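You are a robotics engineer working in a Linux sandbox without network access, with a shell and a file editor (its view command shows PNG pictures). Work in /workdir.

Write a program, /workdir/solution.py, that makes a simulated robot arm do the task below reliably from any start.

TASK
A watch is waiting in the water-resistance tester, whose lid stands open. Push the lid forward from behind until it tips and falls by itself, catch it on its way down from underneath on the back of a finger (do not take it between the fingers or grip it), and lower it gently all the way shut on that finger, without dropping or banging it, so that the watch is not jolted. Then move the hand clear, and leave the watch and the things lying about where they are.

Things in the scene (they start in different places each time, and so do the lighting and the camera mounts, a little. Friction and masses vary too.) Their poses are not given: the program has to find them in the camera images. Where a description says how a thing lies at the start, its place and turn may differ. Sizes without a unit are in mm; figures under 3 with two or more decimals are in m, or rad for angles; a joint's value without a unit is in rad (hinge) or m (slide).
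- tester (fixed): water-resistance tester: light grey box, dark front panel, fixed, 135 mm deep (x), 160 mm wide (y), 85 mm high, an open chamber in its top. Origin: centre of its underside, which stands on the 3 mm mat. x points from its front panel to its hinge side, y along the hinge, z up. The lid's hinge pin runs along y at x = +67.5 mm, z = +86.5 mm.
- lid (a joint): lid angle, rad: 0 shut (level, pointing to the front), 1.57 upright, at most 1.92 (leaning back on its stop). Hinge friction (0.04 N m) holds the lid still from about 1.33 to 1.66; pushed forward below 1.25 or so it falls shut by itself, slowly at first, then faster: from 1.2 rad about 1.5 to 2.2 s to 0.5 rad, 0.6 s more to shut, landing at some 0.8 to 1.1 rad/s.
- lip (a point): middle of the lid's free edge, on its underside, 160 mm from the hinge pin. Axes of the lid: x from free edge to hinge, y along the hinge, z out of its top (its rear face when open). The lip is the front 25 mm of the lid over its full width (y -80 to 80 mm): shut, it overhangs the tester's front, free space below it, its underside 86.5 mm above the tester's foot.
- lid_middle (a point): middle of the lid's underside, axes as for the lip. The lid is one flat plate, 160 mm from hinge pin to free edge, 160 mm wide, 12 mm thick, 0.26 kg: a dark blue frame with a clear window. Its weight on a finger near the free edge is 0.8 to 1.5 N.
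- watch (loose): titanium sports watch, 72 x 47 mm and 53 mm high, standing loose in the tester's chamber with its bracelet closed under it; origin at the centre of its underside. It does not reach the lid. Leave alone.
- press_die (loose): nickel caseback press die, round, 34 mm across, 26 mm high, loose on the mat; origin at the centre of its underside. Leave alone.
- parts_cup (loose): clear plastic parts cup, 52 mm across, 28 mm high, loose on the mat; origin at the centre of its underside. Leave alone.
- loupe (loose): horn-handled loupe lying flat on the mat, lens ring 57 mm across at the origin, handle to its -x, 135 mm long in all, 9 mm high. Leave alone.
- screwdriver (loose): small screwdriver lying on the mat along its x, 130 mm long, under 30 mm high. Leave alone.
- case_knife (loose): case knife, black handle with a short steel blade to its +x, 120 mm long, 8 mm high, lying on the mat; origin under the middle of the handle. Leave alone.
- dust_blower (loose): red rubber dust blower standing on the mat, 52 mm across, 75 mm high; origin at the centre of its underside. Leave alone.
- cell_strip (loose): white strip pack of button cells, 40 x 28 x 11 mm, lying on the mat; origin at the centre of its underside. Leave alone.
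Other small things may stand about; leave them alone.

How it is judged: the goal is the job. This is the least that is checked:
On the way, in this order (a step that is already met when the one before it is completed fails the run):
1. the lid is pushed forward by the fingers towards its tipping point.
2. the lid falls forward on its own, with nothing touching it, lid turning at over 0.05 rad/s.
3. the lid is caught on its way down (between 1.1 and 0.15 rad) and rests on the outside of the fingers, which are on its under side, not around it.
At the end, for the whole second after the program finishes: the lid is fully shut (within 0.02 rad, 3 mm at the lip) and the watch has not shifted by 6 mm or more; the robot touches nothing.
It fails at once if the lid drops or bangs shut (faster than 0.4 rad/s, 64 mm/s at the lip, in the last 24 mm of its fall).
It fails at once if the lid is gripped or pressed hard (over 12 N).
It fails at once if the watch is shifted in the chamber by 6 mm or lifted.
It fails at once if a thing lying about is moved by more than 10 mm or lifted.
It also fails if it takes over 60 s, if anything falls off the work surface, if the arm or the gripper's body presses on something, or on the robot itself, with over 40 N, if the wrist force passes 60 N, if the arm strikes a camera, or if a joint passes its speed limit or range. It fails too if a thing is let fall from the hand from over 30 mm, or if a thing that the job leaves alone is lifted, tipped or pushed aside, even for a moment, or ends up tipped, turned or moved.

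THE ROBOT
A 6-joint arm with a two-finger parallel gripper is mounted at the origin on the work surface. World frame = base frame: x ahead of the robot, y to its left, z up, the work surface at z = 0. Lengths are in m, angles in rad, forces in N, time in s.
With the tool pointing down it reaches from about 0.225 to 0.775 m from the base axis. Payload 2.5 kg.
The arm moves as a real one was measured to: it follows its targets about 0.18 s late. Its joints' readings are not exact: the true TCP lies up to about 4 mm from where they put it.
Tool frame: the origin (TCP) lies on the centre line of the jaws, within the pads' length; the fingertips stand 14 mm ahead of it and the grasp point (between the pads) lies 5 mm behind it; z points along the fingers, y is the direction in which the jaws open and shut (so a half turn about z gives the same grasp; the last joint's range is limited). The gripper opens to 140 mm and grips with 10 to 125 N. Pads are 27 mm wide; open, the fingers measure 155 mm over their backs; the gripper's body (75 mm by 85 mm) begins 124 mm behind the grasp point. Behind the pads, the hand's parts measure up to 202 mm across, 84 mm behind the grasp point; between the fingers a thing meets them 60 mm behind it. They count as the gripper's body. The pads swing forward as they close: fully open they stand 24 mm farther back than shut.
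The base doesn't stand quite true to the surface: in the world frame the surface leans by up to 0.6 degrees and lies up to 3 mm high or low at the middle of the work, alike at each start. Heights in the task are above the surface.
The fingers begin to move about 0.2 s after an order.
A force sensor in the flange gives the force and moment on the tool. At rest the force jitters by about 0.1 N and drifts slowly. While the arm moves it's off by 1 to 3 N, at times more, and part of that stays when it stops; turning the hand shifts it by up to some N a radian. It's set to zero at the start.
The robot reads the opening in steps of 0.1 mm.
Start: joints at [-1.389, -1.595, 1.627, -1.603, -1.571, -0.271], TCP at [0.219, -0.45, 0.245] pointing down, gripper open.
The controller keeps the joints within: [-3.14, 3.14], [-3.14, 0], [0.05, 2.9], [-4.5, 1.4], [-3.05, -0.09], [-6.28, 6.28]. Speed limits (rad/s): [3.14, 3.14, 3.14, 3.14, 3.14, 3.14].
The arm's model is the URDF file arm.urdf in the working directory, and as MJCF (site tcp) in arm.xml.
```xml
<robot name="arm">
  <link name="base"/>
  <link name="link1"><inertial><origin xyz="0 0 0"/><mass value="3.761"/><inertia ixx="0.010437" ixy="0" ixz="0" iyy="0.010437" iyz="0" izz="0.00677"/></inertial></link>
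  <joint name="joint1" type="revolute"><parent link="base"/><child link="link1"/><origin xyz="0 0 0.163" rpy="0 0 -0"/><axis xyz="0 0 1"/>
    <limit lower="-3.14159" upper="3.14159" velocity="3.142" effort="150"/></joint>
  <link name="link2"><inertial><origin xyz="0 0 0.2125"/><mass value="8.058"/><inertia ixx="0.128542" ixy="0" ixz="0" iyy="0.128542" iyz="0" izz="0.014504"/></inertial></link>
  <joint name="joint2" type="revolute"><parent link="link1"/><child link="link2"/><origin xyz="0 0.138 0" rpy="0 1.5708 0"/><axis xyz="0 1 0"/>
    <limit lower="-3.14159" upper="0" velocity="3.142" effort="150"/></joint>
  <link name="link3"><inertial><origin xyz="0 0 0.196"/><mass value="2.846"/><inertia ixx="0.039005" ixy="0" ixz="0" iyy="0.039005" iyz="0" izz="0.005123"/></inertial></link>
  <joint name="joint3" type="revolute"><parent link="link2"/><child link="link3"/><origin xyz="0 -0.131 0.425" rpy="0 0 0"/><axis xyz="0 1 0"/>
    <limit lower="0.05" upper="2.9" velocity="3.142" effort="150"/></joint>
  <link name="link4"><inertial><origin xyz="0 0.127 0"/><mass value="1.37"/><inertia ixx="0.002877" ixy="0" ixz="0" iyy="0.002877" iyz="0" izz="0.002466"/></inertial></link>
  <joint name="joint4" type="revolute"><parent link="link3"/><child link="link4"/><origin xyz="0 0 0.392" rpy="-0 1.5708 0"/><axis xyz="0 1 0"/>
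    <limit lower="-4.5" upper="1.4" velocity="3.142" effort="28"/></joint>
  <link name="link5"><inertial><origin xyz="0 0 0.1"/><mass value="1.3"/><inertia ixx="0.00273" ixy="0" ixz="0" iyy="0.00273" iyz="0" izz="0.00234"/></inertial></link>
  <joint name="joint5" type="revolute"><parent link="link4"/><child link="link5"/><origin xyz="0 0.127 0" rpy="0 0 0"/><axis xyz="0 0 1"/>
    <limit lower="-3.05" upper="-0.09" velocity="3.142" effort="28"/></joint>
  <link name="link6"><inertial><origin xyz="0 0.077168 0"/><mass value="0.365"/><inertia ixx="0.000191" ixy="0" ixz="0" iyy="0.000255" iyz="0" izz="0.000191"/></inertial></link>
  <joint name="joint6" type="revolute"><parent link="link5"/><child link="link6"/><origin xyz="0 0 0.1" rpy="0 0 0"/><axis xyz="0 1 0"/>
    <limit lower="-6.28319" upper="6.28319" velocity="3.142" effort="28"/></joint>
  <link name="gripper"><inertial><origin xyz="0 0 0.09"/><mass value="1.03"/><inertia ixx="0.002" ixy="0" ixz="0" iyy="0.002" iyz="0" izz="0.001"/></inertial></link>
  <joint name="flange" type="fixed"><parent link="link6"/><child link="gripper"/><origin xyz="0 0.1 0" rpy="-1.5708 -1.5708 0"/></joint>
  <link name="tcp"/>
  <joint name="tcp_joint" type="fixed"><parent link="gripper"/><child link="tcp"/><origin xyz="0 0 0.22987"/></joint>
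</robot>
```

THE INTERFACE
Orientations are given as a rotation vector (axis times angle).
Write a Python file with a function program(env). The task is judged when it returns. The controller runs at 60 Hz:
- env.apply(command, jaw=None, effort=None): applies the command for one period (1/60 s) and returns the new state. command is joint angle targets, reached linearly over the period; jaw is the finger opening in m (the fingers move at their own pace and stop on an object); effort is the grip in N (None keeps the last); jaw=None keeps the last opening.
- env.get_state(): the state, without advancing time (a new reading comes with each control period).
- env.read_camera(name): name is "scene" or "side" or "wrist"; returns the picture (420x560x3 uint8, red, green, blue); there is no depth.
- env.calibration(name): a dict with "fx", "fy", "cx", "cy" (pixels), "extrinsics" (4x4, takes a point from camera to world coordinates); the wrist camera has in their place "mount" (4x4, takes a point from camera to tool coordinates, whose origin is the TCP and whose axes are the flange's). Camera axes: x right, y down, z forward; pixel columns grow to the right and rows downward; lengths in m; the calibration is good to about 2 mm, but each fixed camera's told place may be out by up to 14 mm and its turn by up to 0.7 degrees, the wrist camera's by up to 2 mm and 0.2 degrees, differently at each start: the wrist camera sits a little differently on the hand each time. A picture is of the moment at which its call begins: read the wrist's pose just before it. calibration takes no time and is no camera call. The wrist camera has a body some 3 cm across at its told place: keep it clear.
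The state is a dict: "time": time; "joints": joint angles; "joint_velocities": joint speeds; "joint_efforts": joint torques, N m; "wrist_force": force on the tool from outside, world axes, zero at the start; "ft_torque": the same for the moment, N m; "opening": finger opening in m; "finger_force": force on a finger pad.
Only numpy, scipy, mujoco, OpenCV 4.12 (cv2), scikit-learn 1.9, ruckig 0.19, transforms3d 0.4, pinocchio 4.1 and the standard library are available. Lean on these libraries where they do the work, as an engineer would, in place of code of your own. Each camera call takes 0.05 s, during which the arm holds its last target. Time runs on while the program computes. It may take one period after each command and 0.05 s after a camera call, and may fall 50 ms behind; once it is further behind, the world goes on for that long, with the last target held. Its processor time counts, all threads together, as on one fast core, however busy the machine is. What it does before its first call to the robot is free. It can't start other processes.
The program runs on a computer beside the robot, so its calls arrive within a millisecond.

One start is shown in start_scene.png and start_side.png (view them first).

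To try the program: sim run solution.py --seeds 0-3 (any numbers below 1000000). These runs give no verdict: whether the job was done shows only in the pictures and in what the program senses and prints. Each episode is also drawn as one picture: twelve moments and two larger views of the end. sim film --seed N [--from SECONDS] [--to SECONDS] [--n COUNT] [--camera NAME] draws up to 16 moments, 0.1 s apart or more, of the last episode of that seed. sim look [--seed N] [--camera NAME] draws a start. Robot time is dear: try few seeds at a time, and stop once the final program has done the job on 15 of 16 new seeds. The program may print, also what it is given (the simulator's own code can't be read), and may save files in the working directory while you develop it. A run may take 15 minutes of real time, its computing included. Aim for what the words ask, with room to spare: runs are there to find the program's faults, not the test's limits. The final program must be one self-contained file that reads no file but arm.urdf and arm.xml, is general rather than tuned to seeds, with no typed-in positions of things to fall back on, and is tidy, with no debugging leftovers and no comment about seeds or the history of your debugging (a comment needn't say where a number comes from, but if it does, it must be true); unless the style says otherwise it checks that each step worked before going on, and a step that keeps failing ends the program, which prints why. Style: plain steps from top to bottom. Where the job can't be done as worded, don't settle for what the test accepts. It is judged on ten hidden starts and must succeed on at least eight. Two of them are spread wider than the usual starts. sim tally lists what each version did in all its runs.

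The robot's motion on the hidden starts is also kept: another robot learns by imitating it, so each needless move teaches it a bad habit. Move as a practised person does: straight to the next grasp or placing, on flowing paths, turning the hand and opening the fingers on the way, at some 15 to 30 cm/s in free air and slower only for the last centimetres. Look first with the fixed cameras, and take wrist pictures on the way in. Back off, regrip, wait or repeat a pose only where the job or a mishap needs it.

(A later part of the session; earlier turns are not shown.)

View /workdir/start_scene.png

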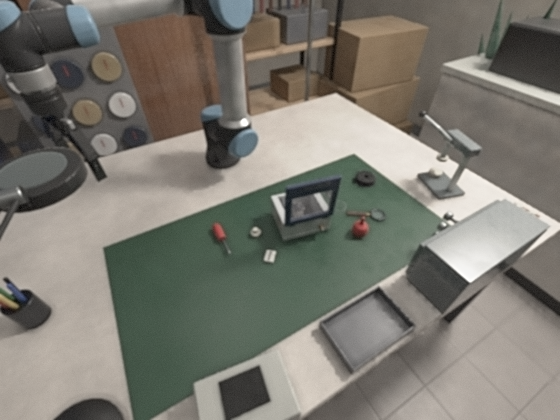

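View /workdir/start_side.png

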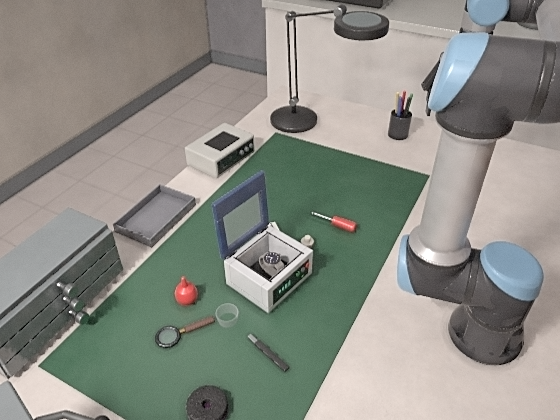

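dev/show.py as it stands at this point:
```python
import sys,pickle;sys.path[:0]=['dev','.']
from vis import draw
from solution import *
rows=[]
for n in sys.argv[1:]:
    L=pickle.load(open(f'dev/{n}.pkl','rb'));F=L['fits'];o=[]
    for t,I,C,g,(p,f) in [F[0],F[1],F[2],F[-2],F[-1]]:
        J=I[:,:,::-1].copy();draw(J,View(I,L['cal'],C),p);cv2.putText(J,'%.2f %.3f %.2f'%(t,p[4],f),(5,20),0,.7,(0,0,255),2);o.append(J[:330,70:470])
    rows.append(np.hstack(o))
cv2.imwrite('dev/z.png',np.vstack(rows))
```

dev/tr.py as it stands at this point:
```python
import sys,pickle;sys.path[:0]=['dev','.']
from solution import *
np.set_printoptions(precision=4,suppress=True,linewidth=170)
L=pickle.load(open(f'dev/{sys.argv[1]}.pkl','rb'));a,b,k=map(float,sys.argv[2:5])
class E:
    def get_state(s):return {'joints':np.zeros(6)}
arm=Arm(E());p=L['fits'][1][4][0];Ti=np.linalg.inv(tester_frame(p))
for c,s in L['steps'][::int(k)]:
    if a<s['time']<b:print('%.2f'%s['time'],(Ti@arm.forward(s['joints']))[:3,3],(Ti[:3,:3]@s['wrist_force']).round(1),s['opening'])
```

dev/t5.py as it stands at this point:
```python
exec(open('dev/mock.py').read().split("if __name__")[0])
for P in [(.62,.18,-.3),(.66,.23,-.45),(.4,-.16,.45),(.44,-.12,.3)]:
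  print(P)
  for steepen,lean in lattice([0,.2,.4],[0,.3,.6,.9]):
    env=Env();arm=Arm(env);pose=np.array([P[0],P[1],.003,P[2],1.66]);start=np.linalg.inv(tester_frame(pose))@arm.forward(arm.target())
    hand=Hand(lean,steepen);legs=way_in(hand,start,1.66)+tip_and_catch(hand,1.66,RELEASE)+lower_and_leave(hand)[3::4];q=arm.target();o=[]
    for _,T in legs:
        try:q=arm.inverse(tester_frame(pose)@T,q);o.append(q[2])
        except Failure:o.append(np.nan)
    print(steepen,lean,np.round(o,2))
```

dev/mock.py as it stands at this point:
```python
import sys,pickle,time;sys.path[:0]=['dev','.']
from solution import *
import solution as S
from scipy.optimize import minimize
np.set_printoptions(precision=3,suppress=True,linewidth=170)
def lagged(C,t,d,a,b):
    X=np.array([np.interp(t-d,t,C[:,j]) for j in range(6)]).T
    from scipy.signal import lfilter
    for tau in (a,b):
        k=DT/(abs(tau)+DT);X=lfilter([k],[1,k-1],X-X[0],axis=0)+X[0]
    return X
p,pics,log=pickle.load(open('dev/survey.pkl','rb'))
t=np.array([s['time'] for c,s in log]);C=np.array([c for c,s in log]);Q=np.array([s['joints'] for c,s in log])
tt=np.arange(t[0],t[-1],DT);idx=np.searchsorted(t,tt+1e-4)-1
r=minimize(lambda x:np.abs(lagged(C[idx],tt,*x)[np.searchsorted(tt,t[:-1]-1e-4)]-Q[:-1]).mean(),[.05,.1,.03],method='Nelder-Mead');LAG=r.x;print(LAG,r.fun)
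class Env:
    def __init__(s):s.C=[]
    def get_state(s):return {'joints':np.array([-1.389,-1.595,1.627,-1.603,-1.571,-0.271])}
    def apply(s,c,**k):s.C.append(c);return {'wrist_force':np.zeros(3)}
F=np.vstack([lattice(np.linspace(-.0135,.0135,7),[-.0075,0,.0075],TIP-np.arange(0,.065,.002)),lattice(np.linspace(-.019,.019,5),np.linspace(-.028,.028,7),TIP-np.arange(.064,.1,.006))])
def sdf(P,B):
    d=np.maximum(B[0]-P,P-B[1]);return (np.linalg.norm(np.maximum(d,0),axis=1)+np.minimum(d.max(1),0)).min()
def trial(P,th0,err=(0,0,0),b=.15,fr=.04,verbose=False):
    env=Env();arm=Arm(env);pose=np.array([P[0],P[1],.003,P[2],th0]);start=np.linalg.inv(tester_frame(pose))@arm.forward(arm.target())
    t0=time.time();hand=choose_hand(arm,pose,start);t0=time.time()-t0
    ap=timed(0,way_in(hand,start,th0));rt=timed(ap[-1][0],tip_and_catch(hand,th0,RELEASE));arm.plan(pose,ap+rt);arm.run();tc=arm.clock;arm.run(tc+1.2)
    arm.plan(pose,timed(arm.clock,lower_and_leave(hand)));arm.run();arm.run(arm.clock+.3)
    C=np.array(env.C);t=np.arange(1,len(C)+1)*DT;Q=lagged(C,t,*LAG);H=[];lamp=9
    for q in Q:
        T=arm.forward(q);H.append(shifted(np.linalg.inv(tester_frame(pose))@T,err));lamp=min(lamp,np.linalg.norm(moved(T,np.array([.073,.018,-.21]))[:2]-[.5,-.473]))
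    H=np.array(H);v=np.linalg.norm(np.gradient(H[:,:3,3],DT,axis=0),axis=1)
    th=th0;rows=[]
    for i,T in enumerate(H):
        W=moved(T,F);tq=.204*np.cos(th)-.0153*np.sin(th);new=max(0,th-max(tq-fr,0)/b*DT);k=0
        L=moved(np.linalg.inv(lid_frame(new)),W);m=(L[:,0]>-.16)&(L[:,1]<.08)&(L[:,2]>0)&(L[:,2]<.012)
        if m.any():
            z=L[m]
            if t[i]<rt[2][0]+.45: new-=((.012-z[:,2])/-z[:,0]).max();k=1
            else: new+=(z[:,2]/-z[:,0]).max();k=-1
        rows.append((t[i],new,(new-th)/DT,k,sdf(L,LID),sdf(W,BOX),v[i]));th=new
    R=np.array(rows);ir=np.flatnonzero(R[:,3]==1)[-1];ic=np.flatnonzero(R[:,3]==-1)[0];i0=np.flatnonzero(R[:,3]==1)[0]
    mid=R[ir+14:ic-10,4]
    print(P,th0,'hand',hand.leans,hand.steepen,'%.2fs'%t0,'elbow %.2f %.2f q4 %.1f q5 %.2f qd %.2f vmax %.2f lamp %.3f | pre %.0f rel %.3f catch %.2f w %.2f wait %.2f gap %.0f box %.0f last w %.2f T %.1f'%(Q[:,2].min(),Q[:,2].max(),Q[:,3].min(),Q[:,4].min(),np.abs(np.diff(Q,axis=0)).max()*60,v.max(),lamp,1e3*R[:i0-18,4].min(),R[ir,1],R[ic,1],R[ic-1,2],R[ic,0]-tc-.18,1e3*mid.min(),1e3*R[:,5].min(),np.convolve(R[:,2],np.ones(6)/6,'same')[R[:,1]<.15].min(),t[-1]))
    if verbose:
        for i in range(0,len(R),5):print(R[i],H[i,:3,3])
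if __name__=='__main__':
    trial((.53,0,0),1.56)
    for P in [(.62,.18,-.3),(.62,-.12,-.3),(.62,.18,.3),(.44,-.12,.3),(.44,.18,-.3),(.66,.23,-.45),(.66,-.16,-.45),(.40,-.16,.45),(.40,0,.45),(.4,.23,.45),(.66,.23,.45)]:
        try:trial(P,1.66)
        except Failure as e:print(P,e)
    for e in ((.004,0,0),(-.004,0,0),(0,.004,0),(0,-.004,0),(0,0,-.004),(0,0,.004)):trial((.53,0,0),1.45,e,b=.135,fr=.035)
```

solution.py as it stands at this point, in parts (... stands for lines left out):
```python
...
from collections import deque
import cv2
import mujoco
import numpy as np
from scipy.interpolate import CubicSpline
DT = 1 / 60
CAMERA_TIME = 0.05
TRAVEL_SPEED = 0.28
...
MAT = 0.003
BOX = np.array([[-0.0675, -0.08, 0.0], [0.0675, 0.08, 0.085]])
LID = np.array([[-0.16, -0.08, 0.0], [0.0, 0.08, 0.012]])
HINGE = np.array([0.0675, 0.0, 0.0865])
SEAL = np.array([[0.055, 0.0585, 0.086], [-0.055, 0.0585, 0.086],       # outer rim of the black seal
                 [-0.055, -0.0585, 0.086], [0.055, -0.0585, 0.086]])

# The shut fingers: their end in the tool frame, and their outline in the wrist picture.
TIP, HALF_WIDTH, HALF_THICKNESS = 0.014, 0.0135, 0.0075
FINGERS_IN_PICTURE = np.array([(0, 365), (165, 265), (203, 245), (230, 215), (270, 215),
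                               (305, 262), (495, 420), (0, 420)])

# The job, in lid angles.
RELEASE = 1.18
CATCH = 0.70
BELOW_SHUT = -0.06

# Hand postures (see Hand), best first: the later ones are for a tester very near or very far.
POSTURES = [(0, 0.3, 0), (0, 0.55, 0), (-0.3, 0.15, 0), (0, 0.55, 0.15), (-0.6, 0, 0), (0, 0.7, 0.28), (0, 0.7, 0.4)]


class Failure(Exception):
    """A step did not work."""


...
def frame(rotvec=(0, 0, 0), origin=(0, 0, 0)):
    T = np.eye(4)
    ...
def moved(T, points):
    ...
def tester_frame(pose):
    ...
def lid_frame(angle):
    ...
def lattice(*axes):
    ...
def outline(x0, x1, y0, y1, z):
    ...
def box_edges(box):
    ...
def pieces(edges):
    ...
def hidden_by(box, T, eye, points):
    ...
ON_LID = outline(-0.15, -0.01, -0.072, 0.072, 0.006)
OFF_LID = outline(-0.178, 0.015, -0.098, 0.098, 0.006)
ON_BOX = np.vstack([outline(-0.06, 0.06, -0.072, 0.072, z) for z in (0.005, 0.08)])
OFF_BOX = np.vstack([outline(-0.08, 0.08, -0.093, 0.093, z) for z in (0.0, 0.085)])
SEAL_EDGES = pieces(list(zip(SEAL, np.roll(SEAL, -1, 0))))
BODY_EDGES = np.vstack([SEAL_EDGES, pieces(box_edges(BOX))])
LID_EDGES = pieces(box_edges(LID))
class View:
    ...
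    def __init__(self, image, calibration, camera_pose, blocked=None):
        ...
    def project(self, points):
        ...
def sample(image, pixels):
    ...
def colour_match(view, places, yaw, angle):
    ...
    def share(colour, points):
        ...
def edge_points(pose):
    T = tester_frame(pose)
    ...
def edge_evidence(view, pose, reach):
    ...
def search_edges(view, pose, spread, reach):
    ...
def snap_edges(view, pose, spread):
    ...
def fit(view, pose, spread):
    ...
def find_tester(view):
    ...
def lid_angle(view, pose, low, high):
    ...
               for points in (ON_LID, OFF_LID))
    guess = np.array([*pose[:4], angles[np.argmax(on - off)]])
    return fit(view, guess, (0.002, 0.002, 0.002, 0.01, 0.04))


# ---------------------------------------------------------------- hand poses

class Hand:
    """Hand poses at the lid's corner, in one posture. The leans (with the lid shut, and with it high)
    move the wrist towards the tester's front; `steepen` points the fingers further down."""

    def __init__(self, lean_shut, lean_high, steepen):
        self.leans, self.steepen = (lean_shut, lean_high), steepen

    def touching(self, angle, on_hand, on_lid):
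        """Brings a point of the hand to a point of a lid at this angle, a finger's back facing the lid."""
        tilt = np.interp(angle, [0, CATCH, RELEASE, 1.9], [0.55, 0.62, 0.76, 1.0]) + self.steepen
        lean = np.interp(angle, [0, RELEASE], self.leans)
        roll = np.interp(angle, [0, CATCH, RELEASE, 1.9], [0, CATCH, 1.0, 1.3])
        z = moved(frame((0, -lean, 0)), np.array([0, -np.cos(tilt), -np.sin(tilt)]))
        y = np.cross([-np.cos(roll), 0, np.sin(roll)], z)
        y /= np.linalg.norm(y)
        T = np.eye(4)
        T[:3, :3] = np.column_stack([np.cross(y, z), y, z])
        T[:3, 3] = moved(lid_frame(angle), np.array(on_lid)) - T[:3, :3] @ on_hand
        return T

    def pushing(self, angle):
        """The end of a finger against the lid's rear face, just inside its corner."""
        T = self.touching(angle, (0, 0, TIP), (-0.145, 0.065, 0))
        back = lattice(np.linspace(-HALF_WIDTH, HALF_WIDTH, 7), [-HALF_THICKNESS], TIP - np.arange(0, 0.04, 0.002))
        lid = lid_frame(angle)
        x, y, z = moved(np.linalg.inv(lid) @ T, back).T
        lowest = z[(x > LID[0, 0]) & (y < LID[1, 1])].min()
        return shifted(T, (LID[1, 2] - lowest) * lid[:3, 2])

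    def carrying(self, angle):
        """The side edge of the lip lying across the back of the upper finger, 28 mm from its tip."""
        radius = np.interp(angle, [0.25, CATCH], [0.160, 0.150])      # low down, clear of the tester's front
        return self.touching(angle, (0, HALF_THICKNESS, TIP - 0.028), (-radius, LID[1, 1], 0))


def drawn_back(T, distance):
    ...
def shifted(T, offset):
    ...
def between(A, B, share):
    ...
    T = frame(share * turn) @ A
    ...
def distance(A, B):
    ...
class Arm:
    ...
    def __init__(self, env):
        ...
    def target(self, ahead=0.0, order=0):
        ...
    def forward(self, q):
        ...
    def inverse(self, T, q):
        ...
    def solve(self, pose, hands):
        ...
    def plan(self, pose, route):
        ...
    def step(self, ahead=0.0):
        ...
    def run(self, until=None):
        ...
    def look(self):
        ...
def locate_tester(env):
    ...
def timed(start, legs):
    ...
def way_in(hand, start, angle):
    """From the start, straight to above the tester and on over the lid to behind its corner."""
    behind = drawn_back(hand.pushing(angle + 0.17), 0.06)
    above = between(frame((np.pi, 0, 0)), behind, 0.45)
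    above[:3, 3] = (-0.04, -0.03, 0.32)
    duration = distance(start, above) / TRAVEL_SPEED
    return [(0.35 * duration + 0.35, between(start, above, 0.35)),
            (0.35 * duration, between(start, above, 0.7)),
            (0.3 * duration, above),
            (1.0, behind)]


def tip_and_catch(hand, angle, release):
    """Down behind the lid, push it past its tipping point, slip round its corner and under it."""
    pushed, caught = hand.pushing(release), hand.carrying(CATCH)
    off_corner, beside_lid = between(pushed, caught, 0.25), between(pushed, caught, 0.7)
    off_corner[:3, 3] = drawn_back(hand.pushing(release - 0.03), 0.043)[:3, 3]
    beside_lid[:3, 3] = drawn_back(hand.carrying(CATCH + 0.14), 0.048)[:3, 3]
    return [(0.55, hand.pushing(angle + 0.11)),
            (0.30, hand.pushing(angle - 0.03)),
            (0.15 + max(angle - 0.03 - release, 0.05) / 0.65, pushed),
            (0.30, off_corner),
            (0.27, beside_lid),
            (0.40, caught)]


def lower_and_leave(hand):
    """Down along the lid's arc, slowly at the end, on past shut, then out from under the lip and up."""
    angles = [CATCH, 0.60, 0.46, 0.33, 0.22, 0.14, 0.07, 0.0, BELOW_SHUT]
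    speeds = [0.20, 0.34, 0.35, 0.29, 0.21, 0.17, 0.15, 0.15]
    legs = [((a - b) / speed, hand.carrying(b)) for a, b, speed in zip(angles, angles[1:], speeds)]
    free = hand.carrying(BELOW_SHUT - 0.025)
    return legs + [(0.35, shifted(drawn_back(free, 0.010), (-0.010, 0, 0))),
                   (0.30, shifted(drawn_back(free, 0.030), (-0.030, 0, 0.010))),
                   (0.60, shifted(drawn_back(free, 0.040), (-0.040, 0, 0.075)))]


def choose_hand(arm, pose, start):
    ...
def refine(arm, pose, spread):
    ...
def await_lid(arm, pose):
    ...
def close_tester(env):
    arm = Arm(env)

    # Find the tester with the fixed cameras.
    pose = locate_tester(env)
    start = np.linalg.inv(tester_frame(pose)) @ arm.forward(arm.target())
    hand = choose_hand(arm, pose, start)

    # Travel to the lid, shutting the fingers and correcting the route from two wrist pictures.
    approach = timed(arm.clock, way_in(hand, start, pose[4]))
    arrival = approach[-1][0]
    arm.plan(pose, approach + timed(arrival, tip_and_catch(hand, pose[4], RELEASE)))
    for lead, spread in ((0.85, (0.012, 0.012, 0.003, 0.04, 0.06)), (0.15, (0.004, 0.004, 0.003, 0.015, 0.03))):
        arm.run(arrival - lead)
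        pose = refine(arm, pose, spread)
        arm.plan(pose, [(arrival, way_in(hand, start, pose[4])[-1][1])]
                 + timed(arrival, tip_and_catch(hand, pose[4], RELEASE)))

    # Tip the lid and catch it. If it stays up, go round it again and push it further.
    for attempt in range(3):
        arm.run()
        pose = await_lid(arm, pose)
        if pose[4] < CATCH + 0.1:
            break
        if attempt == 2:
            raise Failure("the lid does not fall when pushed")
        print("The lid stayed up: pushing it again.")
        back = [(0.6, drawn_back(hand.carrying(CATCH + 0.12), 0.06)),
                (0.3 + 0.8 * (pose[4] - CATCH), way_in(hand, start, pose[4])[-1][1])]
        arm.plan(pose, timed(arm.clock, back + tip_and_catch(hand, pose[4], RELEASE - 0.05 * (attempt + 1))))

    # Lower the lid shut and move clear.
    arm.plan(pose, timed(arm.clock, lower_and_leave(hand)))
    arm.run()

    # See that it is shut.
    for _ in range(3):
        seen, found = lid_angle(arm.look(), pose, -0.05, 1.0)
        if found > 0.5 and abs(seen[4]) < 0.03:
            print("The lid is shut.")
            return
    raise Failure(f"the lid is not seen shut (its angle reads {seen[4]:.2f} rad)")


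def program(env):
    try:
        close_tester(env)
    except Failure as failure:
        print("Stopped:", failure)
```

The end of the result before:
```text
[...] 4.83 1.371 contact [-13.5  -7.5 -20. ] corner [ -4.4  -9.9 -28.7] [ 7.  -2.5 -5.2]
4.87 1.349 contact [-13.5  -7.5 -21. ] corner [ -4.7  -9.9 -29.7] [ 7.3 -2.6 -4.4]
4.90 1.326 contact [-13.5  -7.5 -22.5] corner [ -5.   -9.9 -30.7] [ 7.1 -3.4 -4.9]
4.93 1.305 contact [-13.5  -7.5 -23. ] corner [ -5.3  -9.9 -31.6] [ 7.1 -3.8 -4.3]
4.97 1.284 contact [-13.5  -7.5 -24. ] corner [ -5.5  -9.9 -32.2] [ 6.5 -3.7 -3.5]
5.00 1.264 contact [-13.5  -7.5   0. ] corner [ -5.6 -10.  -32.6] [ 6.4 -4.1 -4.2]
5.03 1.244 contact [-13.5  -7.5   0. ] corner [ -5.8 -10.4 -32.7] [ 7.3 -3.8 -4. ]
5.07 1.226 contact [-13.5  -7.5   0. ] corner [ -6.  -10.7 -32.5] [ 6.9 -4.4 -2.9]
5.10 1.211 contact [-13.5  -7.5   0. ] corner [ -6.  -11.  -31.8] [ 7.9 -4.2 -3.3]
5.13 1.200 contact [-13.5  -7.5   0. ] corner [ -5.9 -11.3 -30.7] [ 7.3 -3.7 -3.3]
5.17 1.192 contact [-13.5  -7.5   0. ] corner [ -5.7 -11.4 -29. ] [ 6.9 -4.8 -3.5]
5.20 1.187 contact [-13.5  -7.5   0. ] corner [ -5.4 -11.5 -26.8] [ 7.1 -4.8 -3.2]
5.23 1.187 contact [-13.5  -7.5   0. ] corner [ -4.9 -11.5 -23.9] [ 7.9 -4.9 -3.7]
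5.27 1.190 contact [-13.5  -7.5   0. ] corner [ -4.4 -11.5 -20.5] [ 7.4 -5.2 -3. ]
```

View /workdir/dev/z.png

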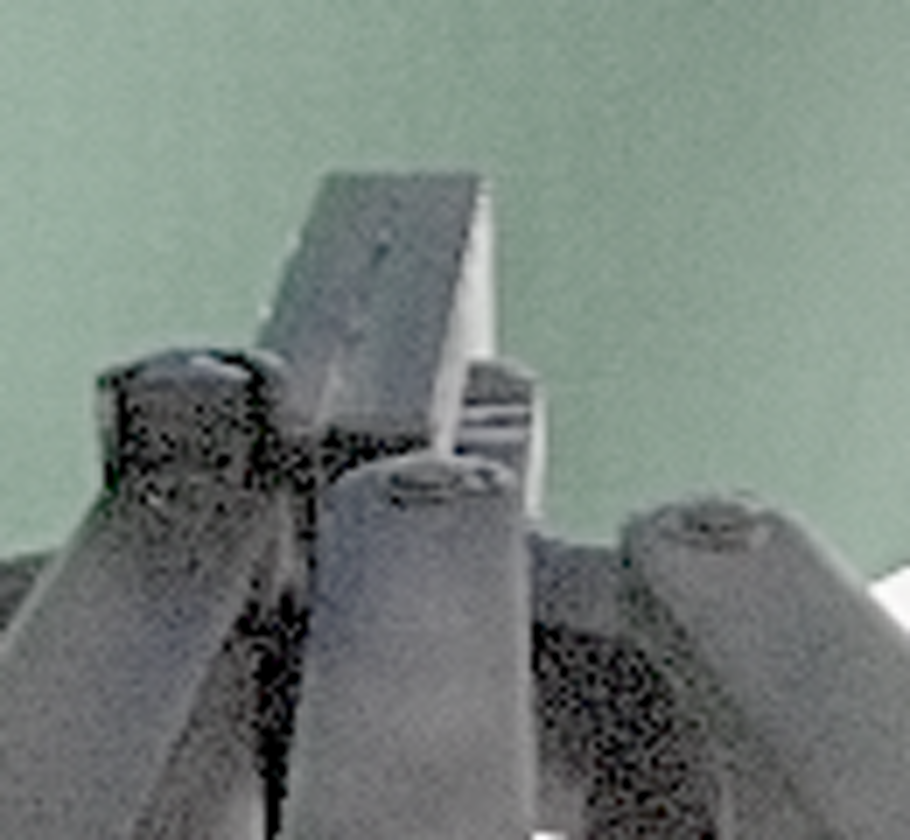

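```bash
cd /workdir; python3 - <<'E'
s=open('solution.py').read()
def rep(a,b):
    global s
    assert s.count(a)==1,a
    s=s.replace(a,b)
a=s.index('class Hand:');b=s.index('    def touching')
s=s[:a]+'''class Hand:
    """Hand poses at the lid's corner, in one posture: `leans` (with the lid shut, caught and high) move
    the wrist towards the tester's front, and `steepen` points the fingers further down.

    The lid's edge can snag if it slides up a finger, so it is kept near the tip and only slides towards it.
    """

    def __init__(self, leans, steepen):
        self.leans, self.steepen = leans, steepen

'''+s[b:]
rep("lean = np.interp(angle, [0, RELEASE], self.leans)","lean = np.interp(angle, [0, CATCH, RELEASE], self.leans)")
rep("[0.55, 0.62, 0.76, 1.0]","[0.52, 0.58, 0.76, 1.0]")
rep("[0, CATCH, 1.0, 1.3]","[0, CATCH, 1.05, 1.4]")
rep('''        """The end of a finger against the lid's rear face, just inside its corner."""
        T = self.touching(angle, (0, 0, TIP), (-0.145, 0.065, 0))
''','''        """The end of a finger against the corner of the lid's rear face."""
        overlap = np.interp(angle, [RELEASE, 1.7], [0.016, 0.020])
        T = self.touching(angle, (0, -HALF_THICKNESS, TIP - overlap), (LID[0, 0], LID[1, 1], LID[1, 2]))
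''')
rep(", 28 mm from its tip.",".")
rep("[0.160, 0.150]","[0.160, 0.155]")
rep('''        return self.touching(angle, (0, HALF_THICKNESS, TIP - 0.028)''','''        overlap = np.interp(angle, [0, CATCH], [0.018, 0.021])
        return self.touching(angle, (0, HALF_THICKNESS, TIP - overlap)''')
a=s.index('POSTURES = ');b=s.index('\n',a)
s=s[:a]+'''POSTURES = [((0, 0.35, 0.3), 0), ((0, 0.5, 0.55), 0), ((-0.3, 0.2, 0.2), 0), ((0, 0.55, 0.55), 0.15),
            ((-0.6, 0.05, 0.1), 0), ((0, 0.65, 0.65), 0.28), ((0.15, 0.7, 0.7), 0.4)]'''+s[b:]
rep('RELEASE = 1.18','RELEASE = 1.19')
a=s.index('    return [(0.55, hand.pushing(angle + 0.11))');b=s.index('def lower_and_leave')
s=s[:a]+'''    gap = 0.10 + 0.15 * hand.leans[2]
    stroke = max(angle - release, 0.15)
    push = [(0.3 * stroke / 0.6, hand.pushing(release + share * stroke)) for share in (0.7, 0.4, 0.12)]
    return [(0.6, hand.pushing(release + stroke + gap)),
            (0.35, hand.pushing(release + stroke)),
            *push,
            (0.1 + 0.12 * stroke / 0.6, drawn_back(pushed, 0.002)),
            (0.30, off_corner),
            (0.27, beside_lid),
            (0.38, caught)]


'''+s[b:]
rep("hand.pushing(release - 0.03), 0.043)","hand.pushing(release - 0.04), 0.036)")
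rep("CATCH + 0.14), 0.048)","CATCH + 0.14), 0.042)")
rep("(-0.040, 0, 0.075)","(-0.045, 0, 0.085)")
rep("abs(seen[4]) < 0.03","seen[4] < 0.03")
rep("angle + 0.17), 0.06)","angle + 0.2), 0.06)")
open('solution.py','w').write(s)
s=open('dev/mock.py').read()
s=s.replace("t[i]<rt[2][0]+.45","t[i]<rt[-3][0]+.15")
s=s.replace("sdf(W,BOX),v[i]))","sdf(W,BOX),v[i],1e3*(TIP-moved(np.linalg.inv(T)@lid_frame(new),np.array([-.16,.08,.006+.006*k]))[2])))")
s=s.replace("    if verbose:","    print('      corner s push',R[R[:,3]==1,7][::6].round(0),'carry',R[R[:,3]==-1,7][::40].round(0))\n    if verbose:")
open('dev/mock.py','w').write(s)
E
python3 dev/mock.py
```

```text
[0.052 0.085 0.032] 7.322322038413825e-05
(0.53, 0, 0) 1.56 hand (0, 0.35, 0.3) 0 0.02s elbow 1.34 1.87 q4 -1.9 q5 -2.56 qd 1.27 vmax 0.29 lamp 0.173 | pre 19 rel 1.209 catch 0.70 w -0.69 wait 0.45 gap 11 box 11 last w -0.21 T 11.9
      corner s push [19. 19. 18. 18. 17. 17. 16.] carry [23. 23. 22. 20. 19. 18.]
(0.62, 0.18, -0.3) 1.66 hand (0, 0.65, 0.65) 0.28 0.10s elbow 0.62 1.76 q4 -2.1 q5 -2.44 qd 1.68 vmax 0.30 lamp 0.180 | pre 14 rel 1.207 catch 0.70 w -0.69 wait 0.45 gap 7 box 10 last w -0.20 T 12.8
      corner s push [19. 19. 19. 19. 18. 17. 17. 17. 16.] carry [25. 25. 23. 20. 18. 17.]
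(0.62, -0.12, -0.3) 1.66 hand (0, 0.35, 0.3) 0 0.02s elbow 0.84 1.63 q4 -1.7 q5 -2.55 qd 1.18 vmax 0.29 lamp 0.128 | pre 18 rel 1.208 catch 0.70 w -0.69 wait 0.47 gap 11 box 11 last w -0.21 T 12.0
      corner s push [20. 19. 19. 19. 18. 18. 17. 17. 16.] carry [23. 23. 22. 20. 19. 18.]
(0.62, 0.18, 0.3) 1.66 hand (0, 0.35, 0.3) 0 0.02s elbow 0.94 1.75 q4 -1.8 q5 -2.59 qd 1.13 vmax 0.29 lamp 0.174 | pre 18 rel 1.208 catch 0.70 w -0.70 wait 0.47 gap 11 box 11 last w -0.21 T 12.8
      corner s push [20. 19. 19. 19. 18. 18. 17. 17. 16.] carry [23. 23. 22. 20. 19. 18.]
(0.44, -0.12, 0.3) 1.66 hand (-0.6, 0.05, 0.1) 0 0.10s elbow 1.63 2.45 q4 -2.4 q5 -2.64 qd 1.01 vmax 0.30 lamp 0.171 | pre 16 rel 1.211 catch 0.70 w -0.69 wait 0.47 gap 14 box 10 last w -0.20 T 11.5
      corner s push [20. 20. 19. 19. 18. 17. 16. 16. 15.] carry [23. 23. 21. 19. 19. 18.]
(0.44, 0.18, -0.3) 1.66 hand (0, 0.35, 0.3) 0 0.02s elbow 0.91 1.82 q4 -1.6 q5 -2.23 qd 1.07 vmax 0.30 lamp 0.216 | pre 18 rel 1.208 catch 0.70 w -0.69 wait 0.47 gap 12 box 11 last w -0.21 T 12.6
      corner s push [20. 19. 19. 19. 18. 17. 17. 17. 16.] carry [23. 23. 22. 20. 19. 18.]
(0.66, 0.23, -0.45) the tester is out of the arm's reach
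(0.66, -0.16, -0.45) 1.66 hand (0, 0.5, 0.55) 0 0.04s elbow 0.88 1.63 q4 -2.0 q5 -2.58 qd 1.49 vmax 0.29 lamp 0.110 | pre 20 rel 1.205 catch 0.70 w -0.69 wait 0.45 gap 9 box 11 last w -0.20 T 12.0
      corner s push [20. 19. 19. 19. 18. 17. 17. 17. 16.] carry [24. 24. 22. 20. 19. 18.]
(0.4, -0.16, 0.45) 1.66 hand (-0.6, 0.05, 0.1) 0 0.13s elbow 1.63 2.75 q4 -2.9 q5 -2.72 qd 1.47 vmax 0.30 lamp 0.176 | pre 16 rel 1.210 catch 0.70 w -0.69 wait 0.49 gap 14 box 10 last w -0.19 T 11.3
      corner s push [20. 20. 19. 19. 18. 17. 16. 16. 15.] carry [23. 23. 21. 19. 19. 18.]
(0.4, 0, 0.45) 1.66 hand (-0.3, 0.2, 0.2) 0 0.06s elbow 1.63 2.45 q4 -2.1 q5 -2.57 qd 1.33 vmax 0.29 lamp 0.200 | pre 17 rel 1.209 catch 0.70 w -0.69 wait 0.47 gap 13 box 11 last w -0.19 T 11.8
      corner s push [20. 20. 19. 19. 18. 17. 17. 16. 15.] carry [23. 23. 22. 20. 19. 18.]
(0.4, 0.23, 0.45) 1.66 hand (0, 0.35, 0.3) 0 0.02s elbow 1.44 1.91 q4 -1.9 q5 -2.50 qd 1.33 vmax 0.29 lamp 0.222 | pre 18 rel 1.208 catch 0.70 w -0.70 wait 0.47 gap 11 box 11 last w -0.21 T 12.6
      corner s push [20. 19. 19. 19. 18. 18. 17. 17. 16.] carry [23. 23. 22. 20. 19. 18.]
(0.66, 0.23, 0.45) 1.66 hand (0, 0.35, 0.3) 0 0.02s elbow 0.83 1.74 q4 -2.1 q5 -2.60 qd 1.00 vmax 0.29 lamp 0.170 | pre 18 rel 1.209 catch 0.70 w -0.69 wait 0.47 gap 11 box 11 last w -0.21 T 13.0
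      corner s push [20. 19. 19. 19. 18. 18. 17. 17. 16.] carry [23. 23. 22. 20. 19. 18.]
(0.53, 0, 0) 1.45 hand (0, 0.35, 0.3) 0 0.02s elbow 1.35 1.87 q4 -1.9 q5 -2.56 qd 1.27 vmax 0.29 lamp 0.174 | pre 22 rel 1.231 catch 0.72 w -0.78 wait 0.30 gap 11 box 7 last w -0.21 T 11.7
      corner s push [19. 18. 18. 17. 16.] carry [25. 25. 24. 21. 19. 19.]
(0.53, 0, 0) 1.45 hand (0, 0.35, 0.3) 0 0.02s elbow 1.35 1.87 q4 -1.9 q5 -2.56 qd 1.27 vmax 0.29 lamp 0.174 | pre 18 rel 1.190 catch 0.68 w -0.82 wait 0.05 gap 13 box 15 last w -0.20 T 11.7
      corner s push [19. 18. 17. 16. 16.] carry [20. 22. 22. 20. 18. 18. 17.]
(0.53, 0, 0) 1.45 hand (0, 0.35, 0.3) 0 0.02s elbow 1.35 1.87 q4 -1.9 q5 -2.56 qd 1.27 vmax 0.29 lamp 0.174 | pre 20 rel 1.210 catch 0.69 w -0.80 wait 0.17 gap 13 box 11 last w -0.22 T 11.7
      corner s push [16. 15. 15. 14. 13.] carry [19. 20. 19. 16. 14. 13.]
(0.53, 0, 0) 1.45 hand (0, 0.35, 0.3) 0 0.02s elbow 1.35 1.87 q4 -1.9 q5 -2.56 qd 1.27 vmax 0.29 lamp 0.174 | pre 20 rel 1.210 catch 0.71 w -0.79 wait 0.15 gap 12 box 11 last w -0.19 T 11.7
      corner s push [21. 21. 20. 20. 19.] carry [27. 27. 27. 25. 24. 23. 23.]
(0.53, 0, 0) 1.45 hand (0, 0.35, 0.3) 0 0.02s elbow 1.35 1.87 q4 -1.9 q5 -2.56 qd 1.27 vmax 0.29 lamp 0.174 | pre 19 rel 1.201 catch 0.68 w -0.82 wait 0.14 gap 11 box 10 last w -0.21 T 11.7
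      corner s push [22. 21. 20. 20. 19.] carry [24. 24. 24. 21. 19. 18.]
(0.53, 0, 0) 1.45 hand (0, 0.35, 0.3) 0 0.02s elbow 1.35 1.87 q4 -1.9 q5 -2.56 qd 1.27 vmax 0.29 lamp 0.174 | pre 21 rel 1.226 catch 0.72 w -0.78 wait 0.24 gap 12 box 11 last w -0.19 T 11.7
      corner s push [15. 15. 14. 14. 13.] carry [22. 22. 22. 20. 19. 18. 18.]
```

```bash
cd /workdir; sed -i 's/RELEASE = 1.19/RELEASE = 1.18/' solution.py; sed -i 's/^def program(env):/def program(env):\n    np.set_printoptions(suppress=True)/' dev/tail.py; cat solution.py dev/tail.py > dev/dbg.py; sim run dev/dbg.py --seeds 0,14,19 || sim run dev/dbg.py --seeds 0
```

```text
seed 0: ran (12.52 s, 0.12 s of it while the program computed)
  peaks (forces smoothed over 0.04 s; joint_speed as a share of its limit): {'wrist_N': 2.56, 'joint_speed': 0.38}
  printed:
    fixed [ 0.57  -0.101  0.001 -0.297  1.617] (0, 0.35, 0.3) 0
    The lid is shut.
    2.39 [ 0.5782 -0.1137 -0.0008 -0.2926  1.6298] 0.95
    3.09 [ 0.5803 -0.1143  0.0022 -0.2956  1.6316] 0.92
    6.51 [ 0.5794 -0.1135  0.0013 -0.3027  0.7086] 0.68
    11.18 [ 0.5781 -0.1174 -0.     -0.2927 -0.034 ] 0.92
    lid 6.01:0.942(0.77) 6.09:0.915(0.71) 6.17:0.871(0.77) 6.26:0.823(0.72) 6.34:0.760(0.67) 6.42:0.710(0.78) 6.51:0.709(0.68) 11.18:-0.034(0.92)
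    log_570_-101
seed 14: ran (12.57 s, 0.12 s of it while the program computed)
  peaks (forces smoothed over 0.04 s; joint_speed as a share of its limit): {'wrist_N': 2.01, 'joint_speed': 0.33}
  printed:
    fixed [ 0.501 -0.093  0.002  0.206  1.606] (0, 0.35, 0.3) 0
    The lid is shut.
    2.24 [ 0.496  -0.0979  0.0008  0.187   1.5994] 0.95
    2.94 [ 0.4963 -0.0992 -0.0009  0.1864  1.5982] 0.82
    6.56 [ 0.4956 -0.0993 -0.0007  0.1847  0.6995] 0.85
    11.22 [ 0.4967 -0.103  -0.0004  0.1912 -0.041 ] 0.88
    lid 5.81:1.006(0.83) 5.89:0.979(0.78) 5.97:0.947(0.83) 6.06:0.912(0.85) 6.14:0.876(0.81) 6.22:0.826(0.86) 6.31:0.783(0.80) 6.39:0.737(0.80) 6.47:0.699(0.80) 6.56:0.699(0.85) 11.22:-0.041(0.88)
    log_501_-92
seed 19: ran (13.68 s, 0.13 s of it while the program computed)
  peaks (forces smoothed over 0.04 s; joint_speed as a share of its limit): {'wrist_N': 1.96, 'joint_speed': 0.37}
  printed:
    fixed [0.625 0.15  0.003 0.001 1.546] (0, 0.35, 0.3) 0
    The lid is shut.
    3.22 [ 0.6228  0.1449  0.0012 -0.0219  1.5447] 0.80
    3.92 [ 0.6235  0.1413  0.001  -0.0402  1.5389] 0.74
    7.67 [ 0.6215  0.1382 -0.0015 -0.044   0.7155] 0.70
    12.33 [ 0.623   0.1413  0.002  -0.0351 -0.006 ] 0.96
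    lid 6.67:1.052(0.84) 6.75:1.035(0.80) 6.83:1.012(0.83) 6.92:0.985(0.78) 7.00:0.957(0.77) 7.08:0.926(0.75) 7.17:0.895(0.72) 7.25:0.856(0.73) 7.33:0.817(0.81) 7.42:0.778(0.77) 7.50:0.739(0.63) 7.58:0.711(0.69) 7.67:0.716(0.70) 12.33:-0.006(0.96)
    log_624_149
seed 0 drawn, picture: /workdir/pics/film_8_0.png
seed 14 drawn, picture: /workdir/pics/film_8_14.png
seed 19 drawn, picture: /workdir/pics/film_8_19.png
3 run
```

```bash
cd /workdir; python3 dev/show.py log_570_-101 log_501_-92 log_624_149; sim film --seed 0 --from 4.2 --to 11.2 --n 16 --camera wrist; python3 dev/tr.py log_570_-101 8.6 10.6 4
```

View /workdir/dev/z.png

```text
picture: /workdir/pics/part_2_0.png
8.62 [-0.0916  0.0808  0.1036] [-3.9 -4.6 -3.8] -0.0
8.69 [-0.0919  0.0809  0.1015] [-4.5 -3.8 -3.2] -0.0
8.76 [-0.0921  0.081   0.0995] [-3.7 -2.9 -3.4] -0.0
8.82 [-0.0923  0.081   0.0976] [-4.7 -3.1 -3.8] -0.0
8.89 [-0.0925  0.081   0.0957] [-4.8 -3.2 -3.2] -0.0
8.96 [-0.0926  0.0811  0.0939] [-4.5 -3.9 -3.2] -0.0
9.03 [-0.0928  0.0811  0.0921] [-4.7 -3.8 -3.2] -0.0
9.09 [-0.0929  0.0812  0.0904] [-4.8 -3.7 -3.2] -0.0
9.16 [-0.093   0.0812  0.0887] [-3.7 -2.9 -3.4] -0.0
9.22 [-0.093   0.0813  0.0871] [-4.  -4.  -3.6] -0.0
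9.29 [-0.0931  0.0814  0.0856] [-2.9 -3.6 -3.6] -0.0
9.36 [-0.0931  0.0814  0.084 ] [-3.  -2.8 -3.8] -0.0
9.43 [-0.0932  0.0815  0.0825] [-3.7 -3.7 -3.6] -0.0
9.49 [-0.0932  0.0815  0.0809] [-3.5 -3.4 -4. ] -0.0
9.56 [-0.0931  0.0815  0.0792] [-3.7 -2.6 -3.8] -0.0
9.62 [-0.093   0.0815  0.0775] [-4.2 -1.8 -3.2] -0.0
9.69 [-0.0928  0.0813  0.0759] [-3.9 -4.6 -2.6] -0.0
9.76 [-0.0926  0.0811  0.0742] [-3.9 -4.8 -2.6] -0.0
9.82 [-0.0925  0.081   0.0724] [-3.6 -4.6 -2.6] -0.0
9.89 [-0.0924  0.081   0.0708] [-4.5 -5.1 -2.3] -0.0
9.96 [-0.0926  0.0811  0.0694] [-4.  -5.1 -2.2] -0.0
10.03 [-0.0929  0.0814  0.0682] [-4.5 -4.5 -3.4] -0.0
10.09 [-0.0936  0.082   0.0673] [-4.2 -4.3 -2.3] -0.0
10.16 [-0.0946  0.0829  0.0668] [-3.8 -3.9 -2.6] -0.0
10.22 [-0.0961  0.0844  0.0667] [-4.2 -4.5 -2.9] -0.0
10.29 [-0.0983  0.0863  0.0672] [-3.5 -5.  -3. ] -0.0
10.36 [-0.1011  0.0889  0.0682] [-3.6 -5.4 -2.7] -0.0
10.43 [-0.1047  0.0921  0.07  ] [-3.4 -4.2 -3.1] -0.0
10.49 [-0.1088  0.0958  0.0727] [-3.9 -4.7 -3.6] -0.0
10.56 [-0.1131  0.0996  0.0767] [-4.1 -4.3 -3.1] -0.0
```

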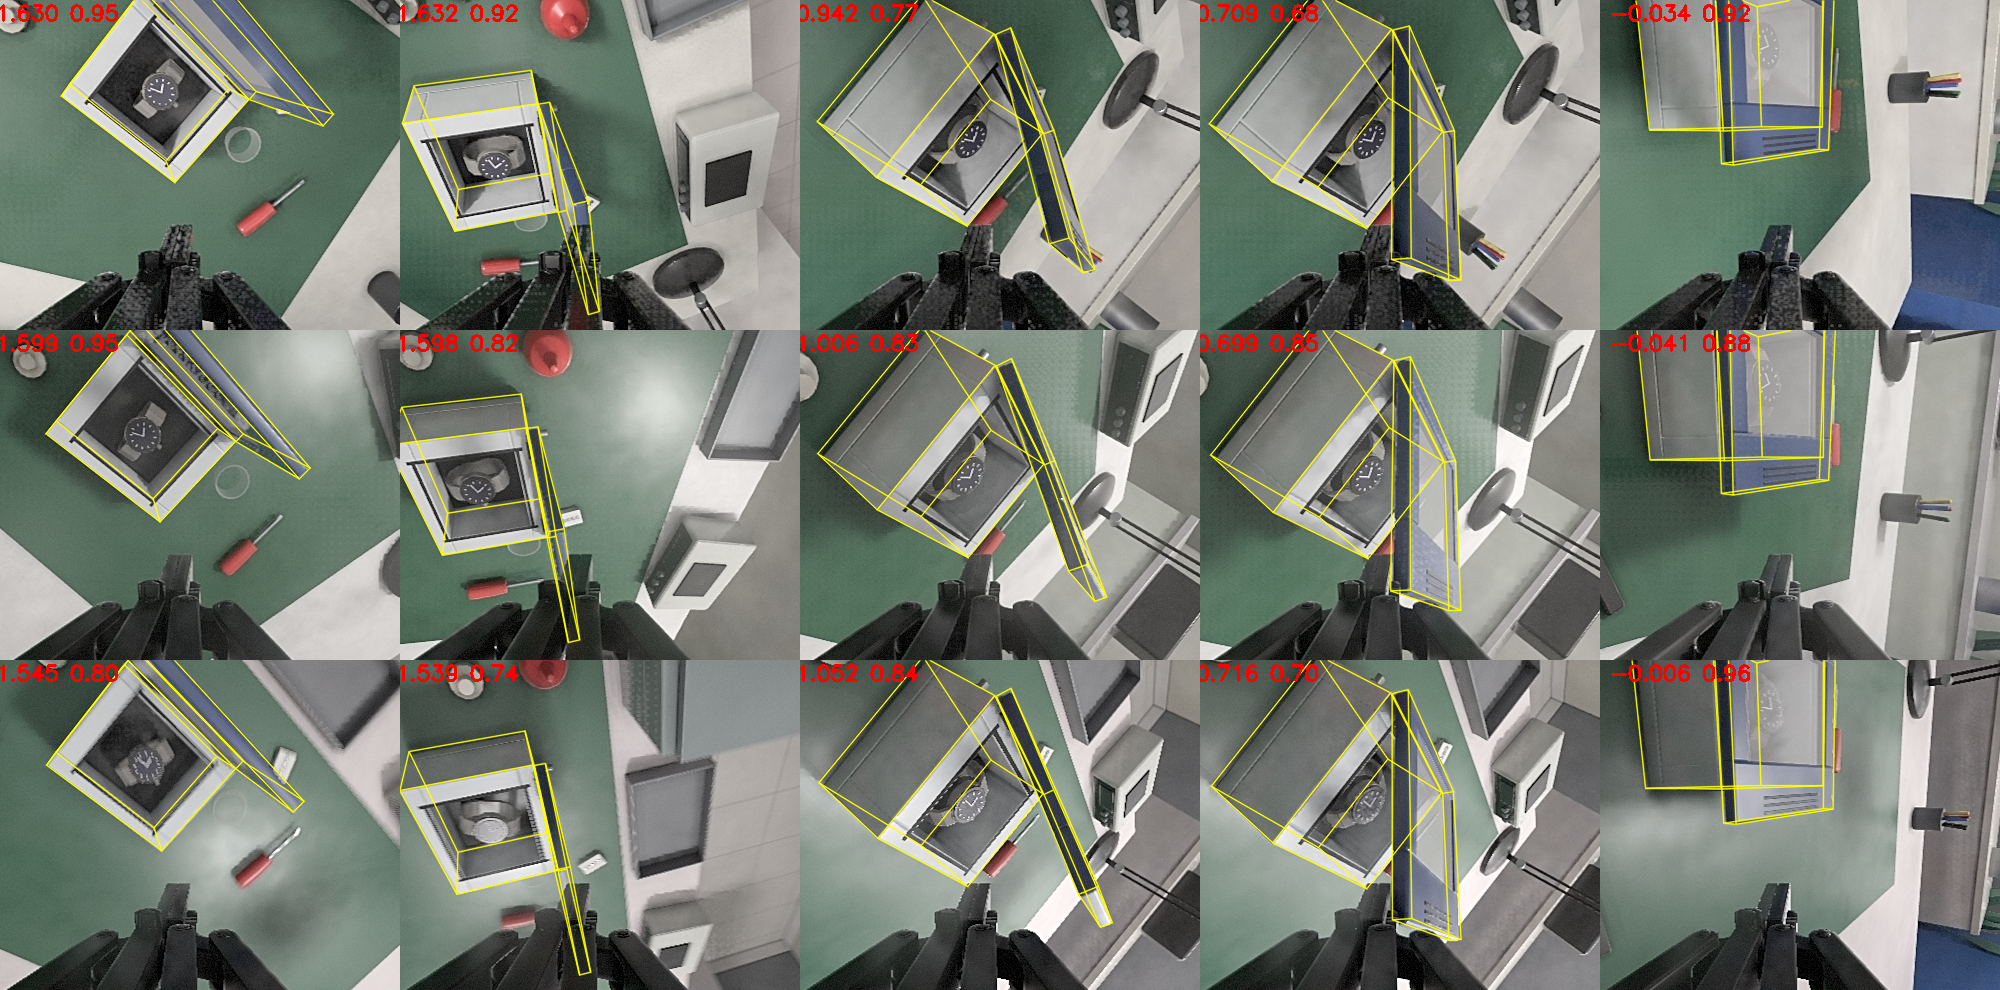

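View /workdir/pics/part_2_0.png

View /workdir/pics/film_8_19.png

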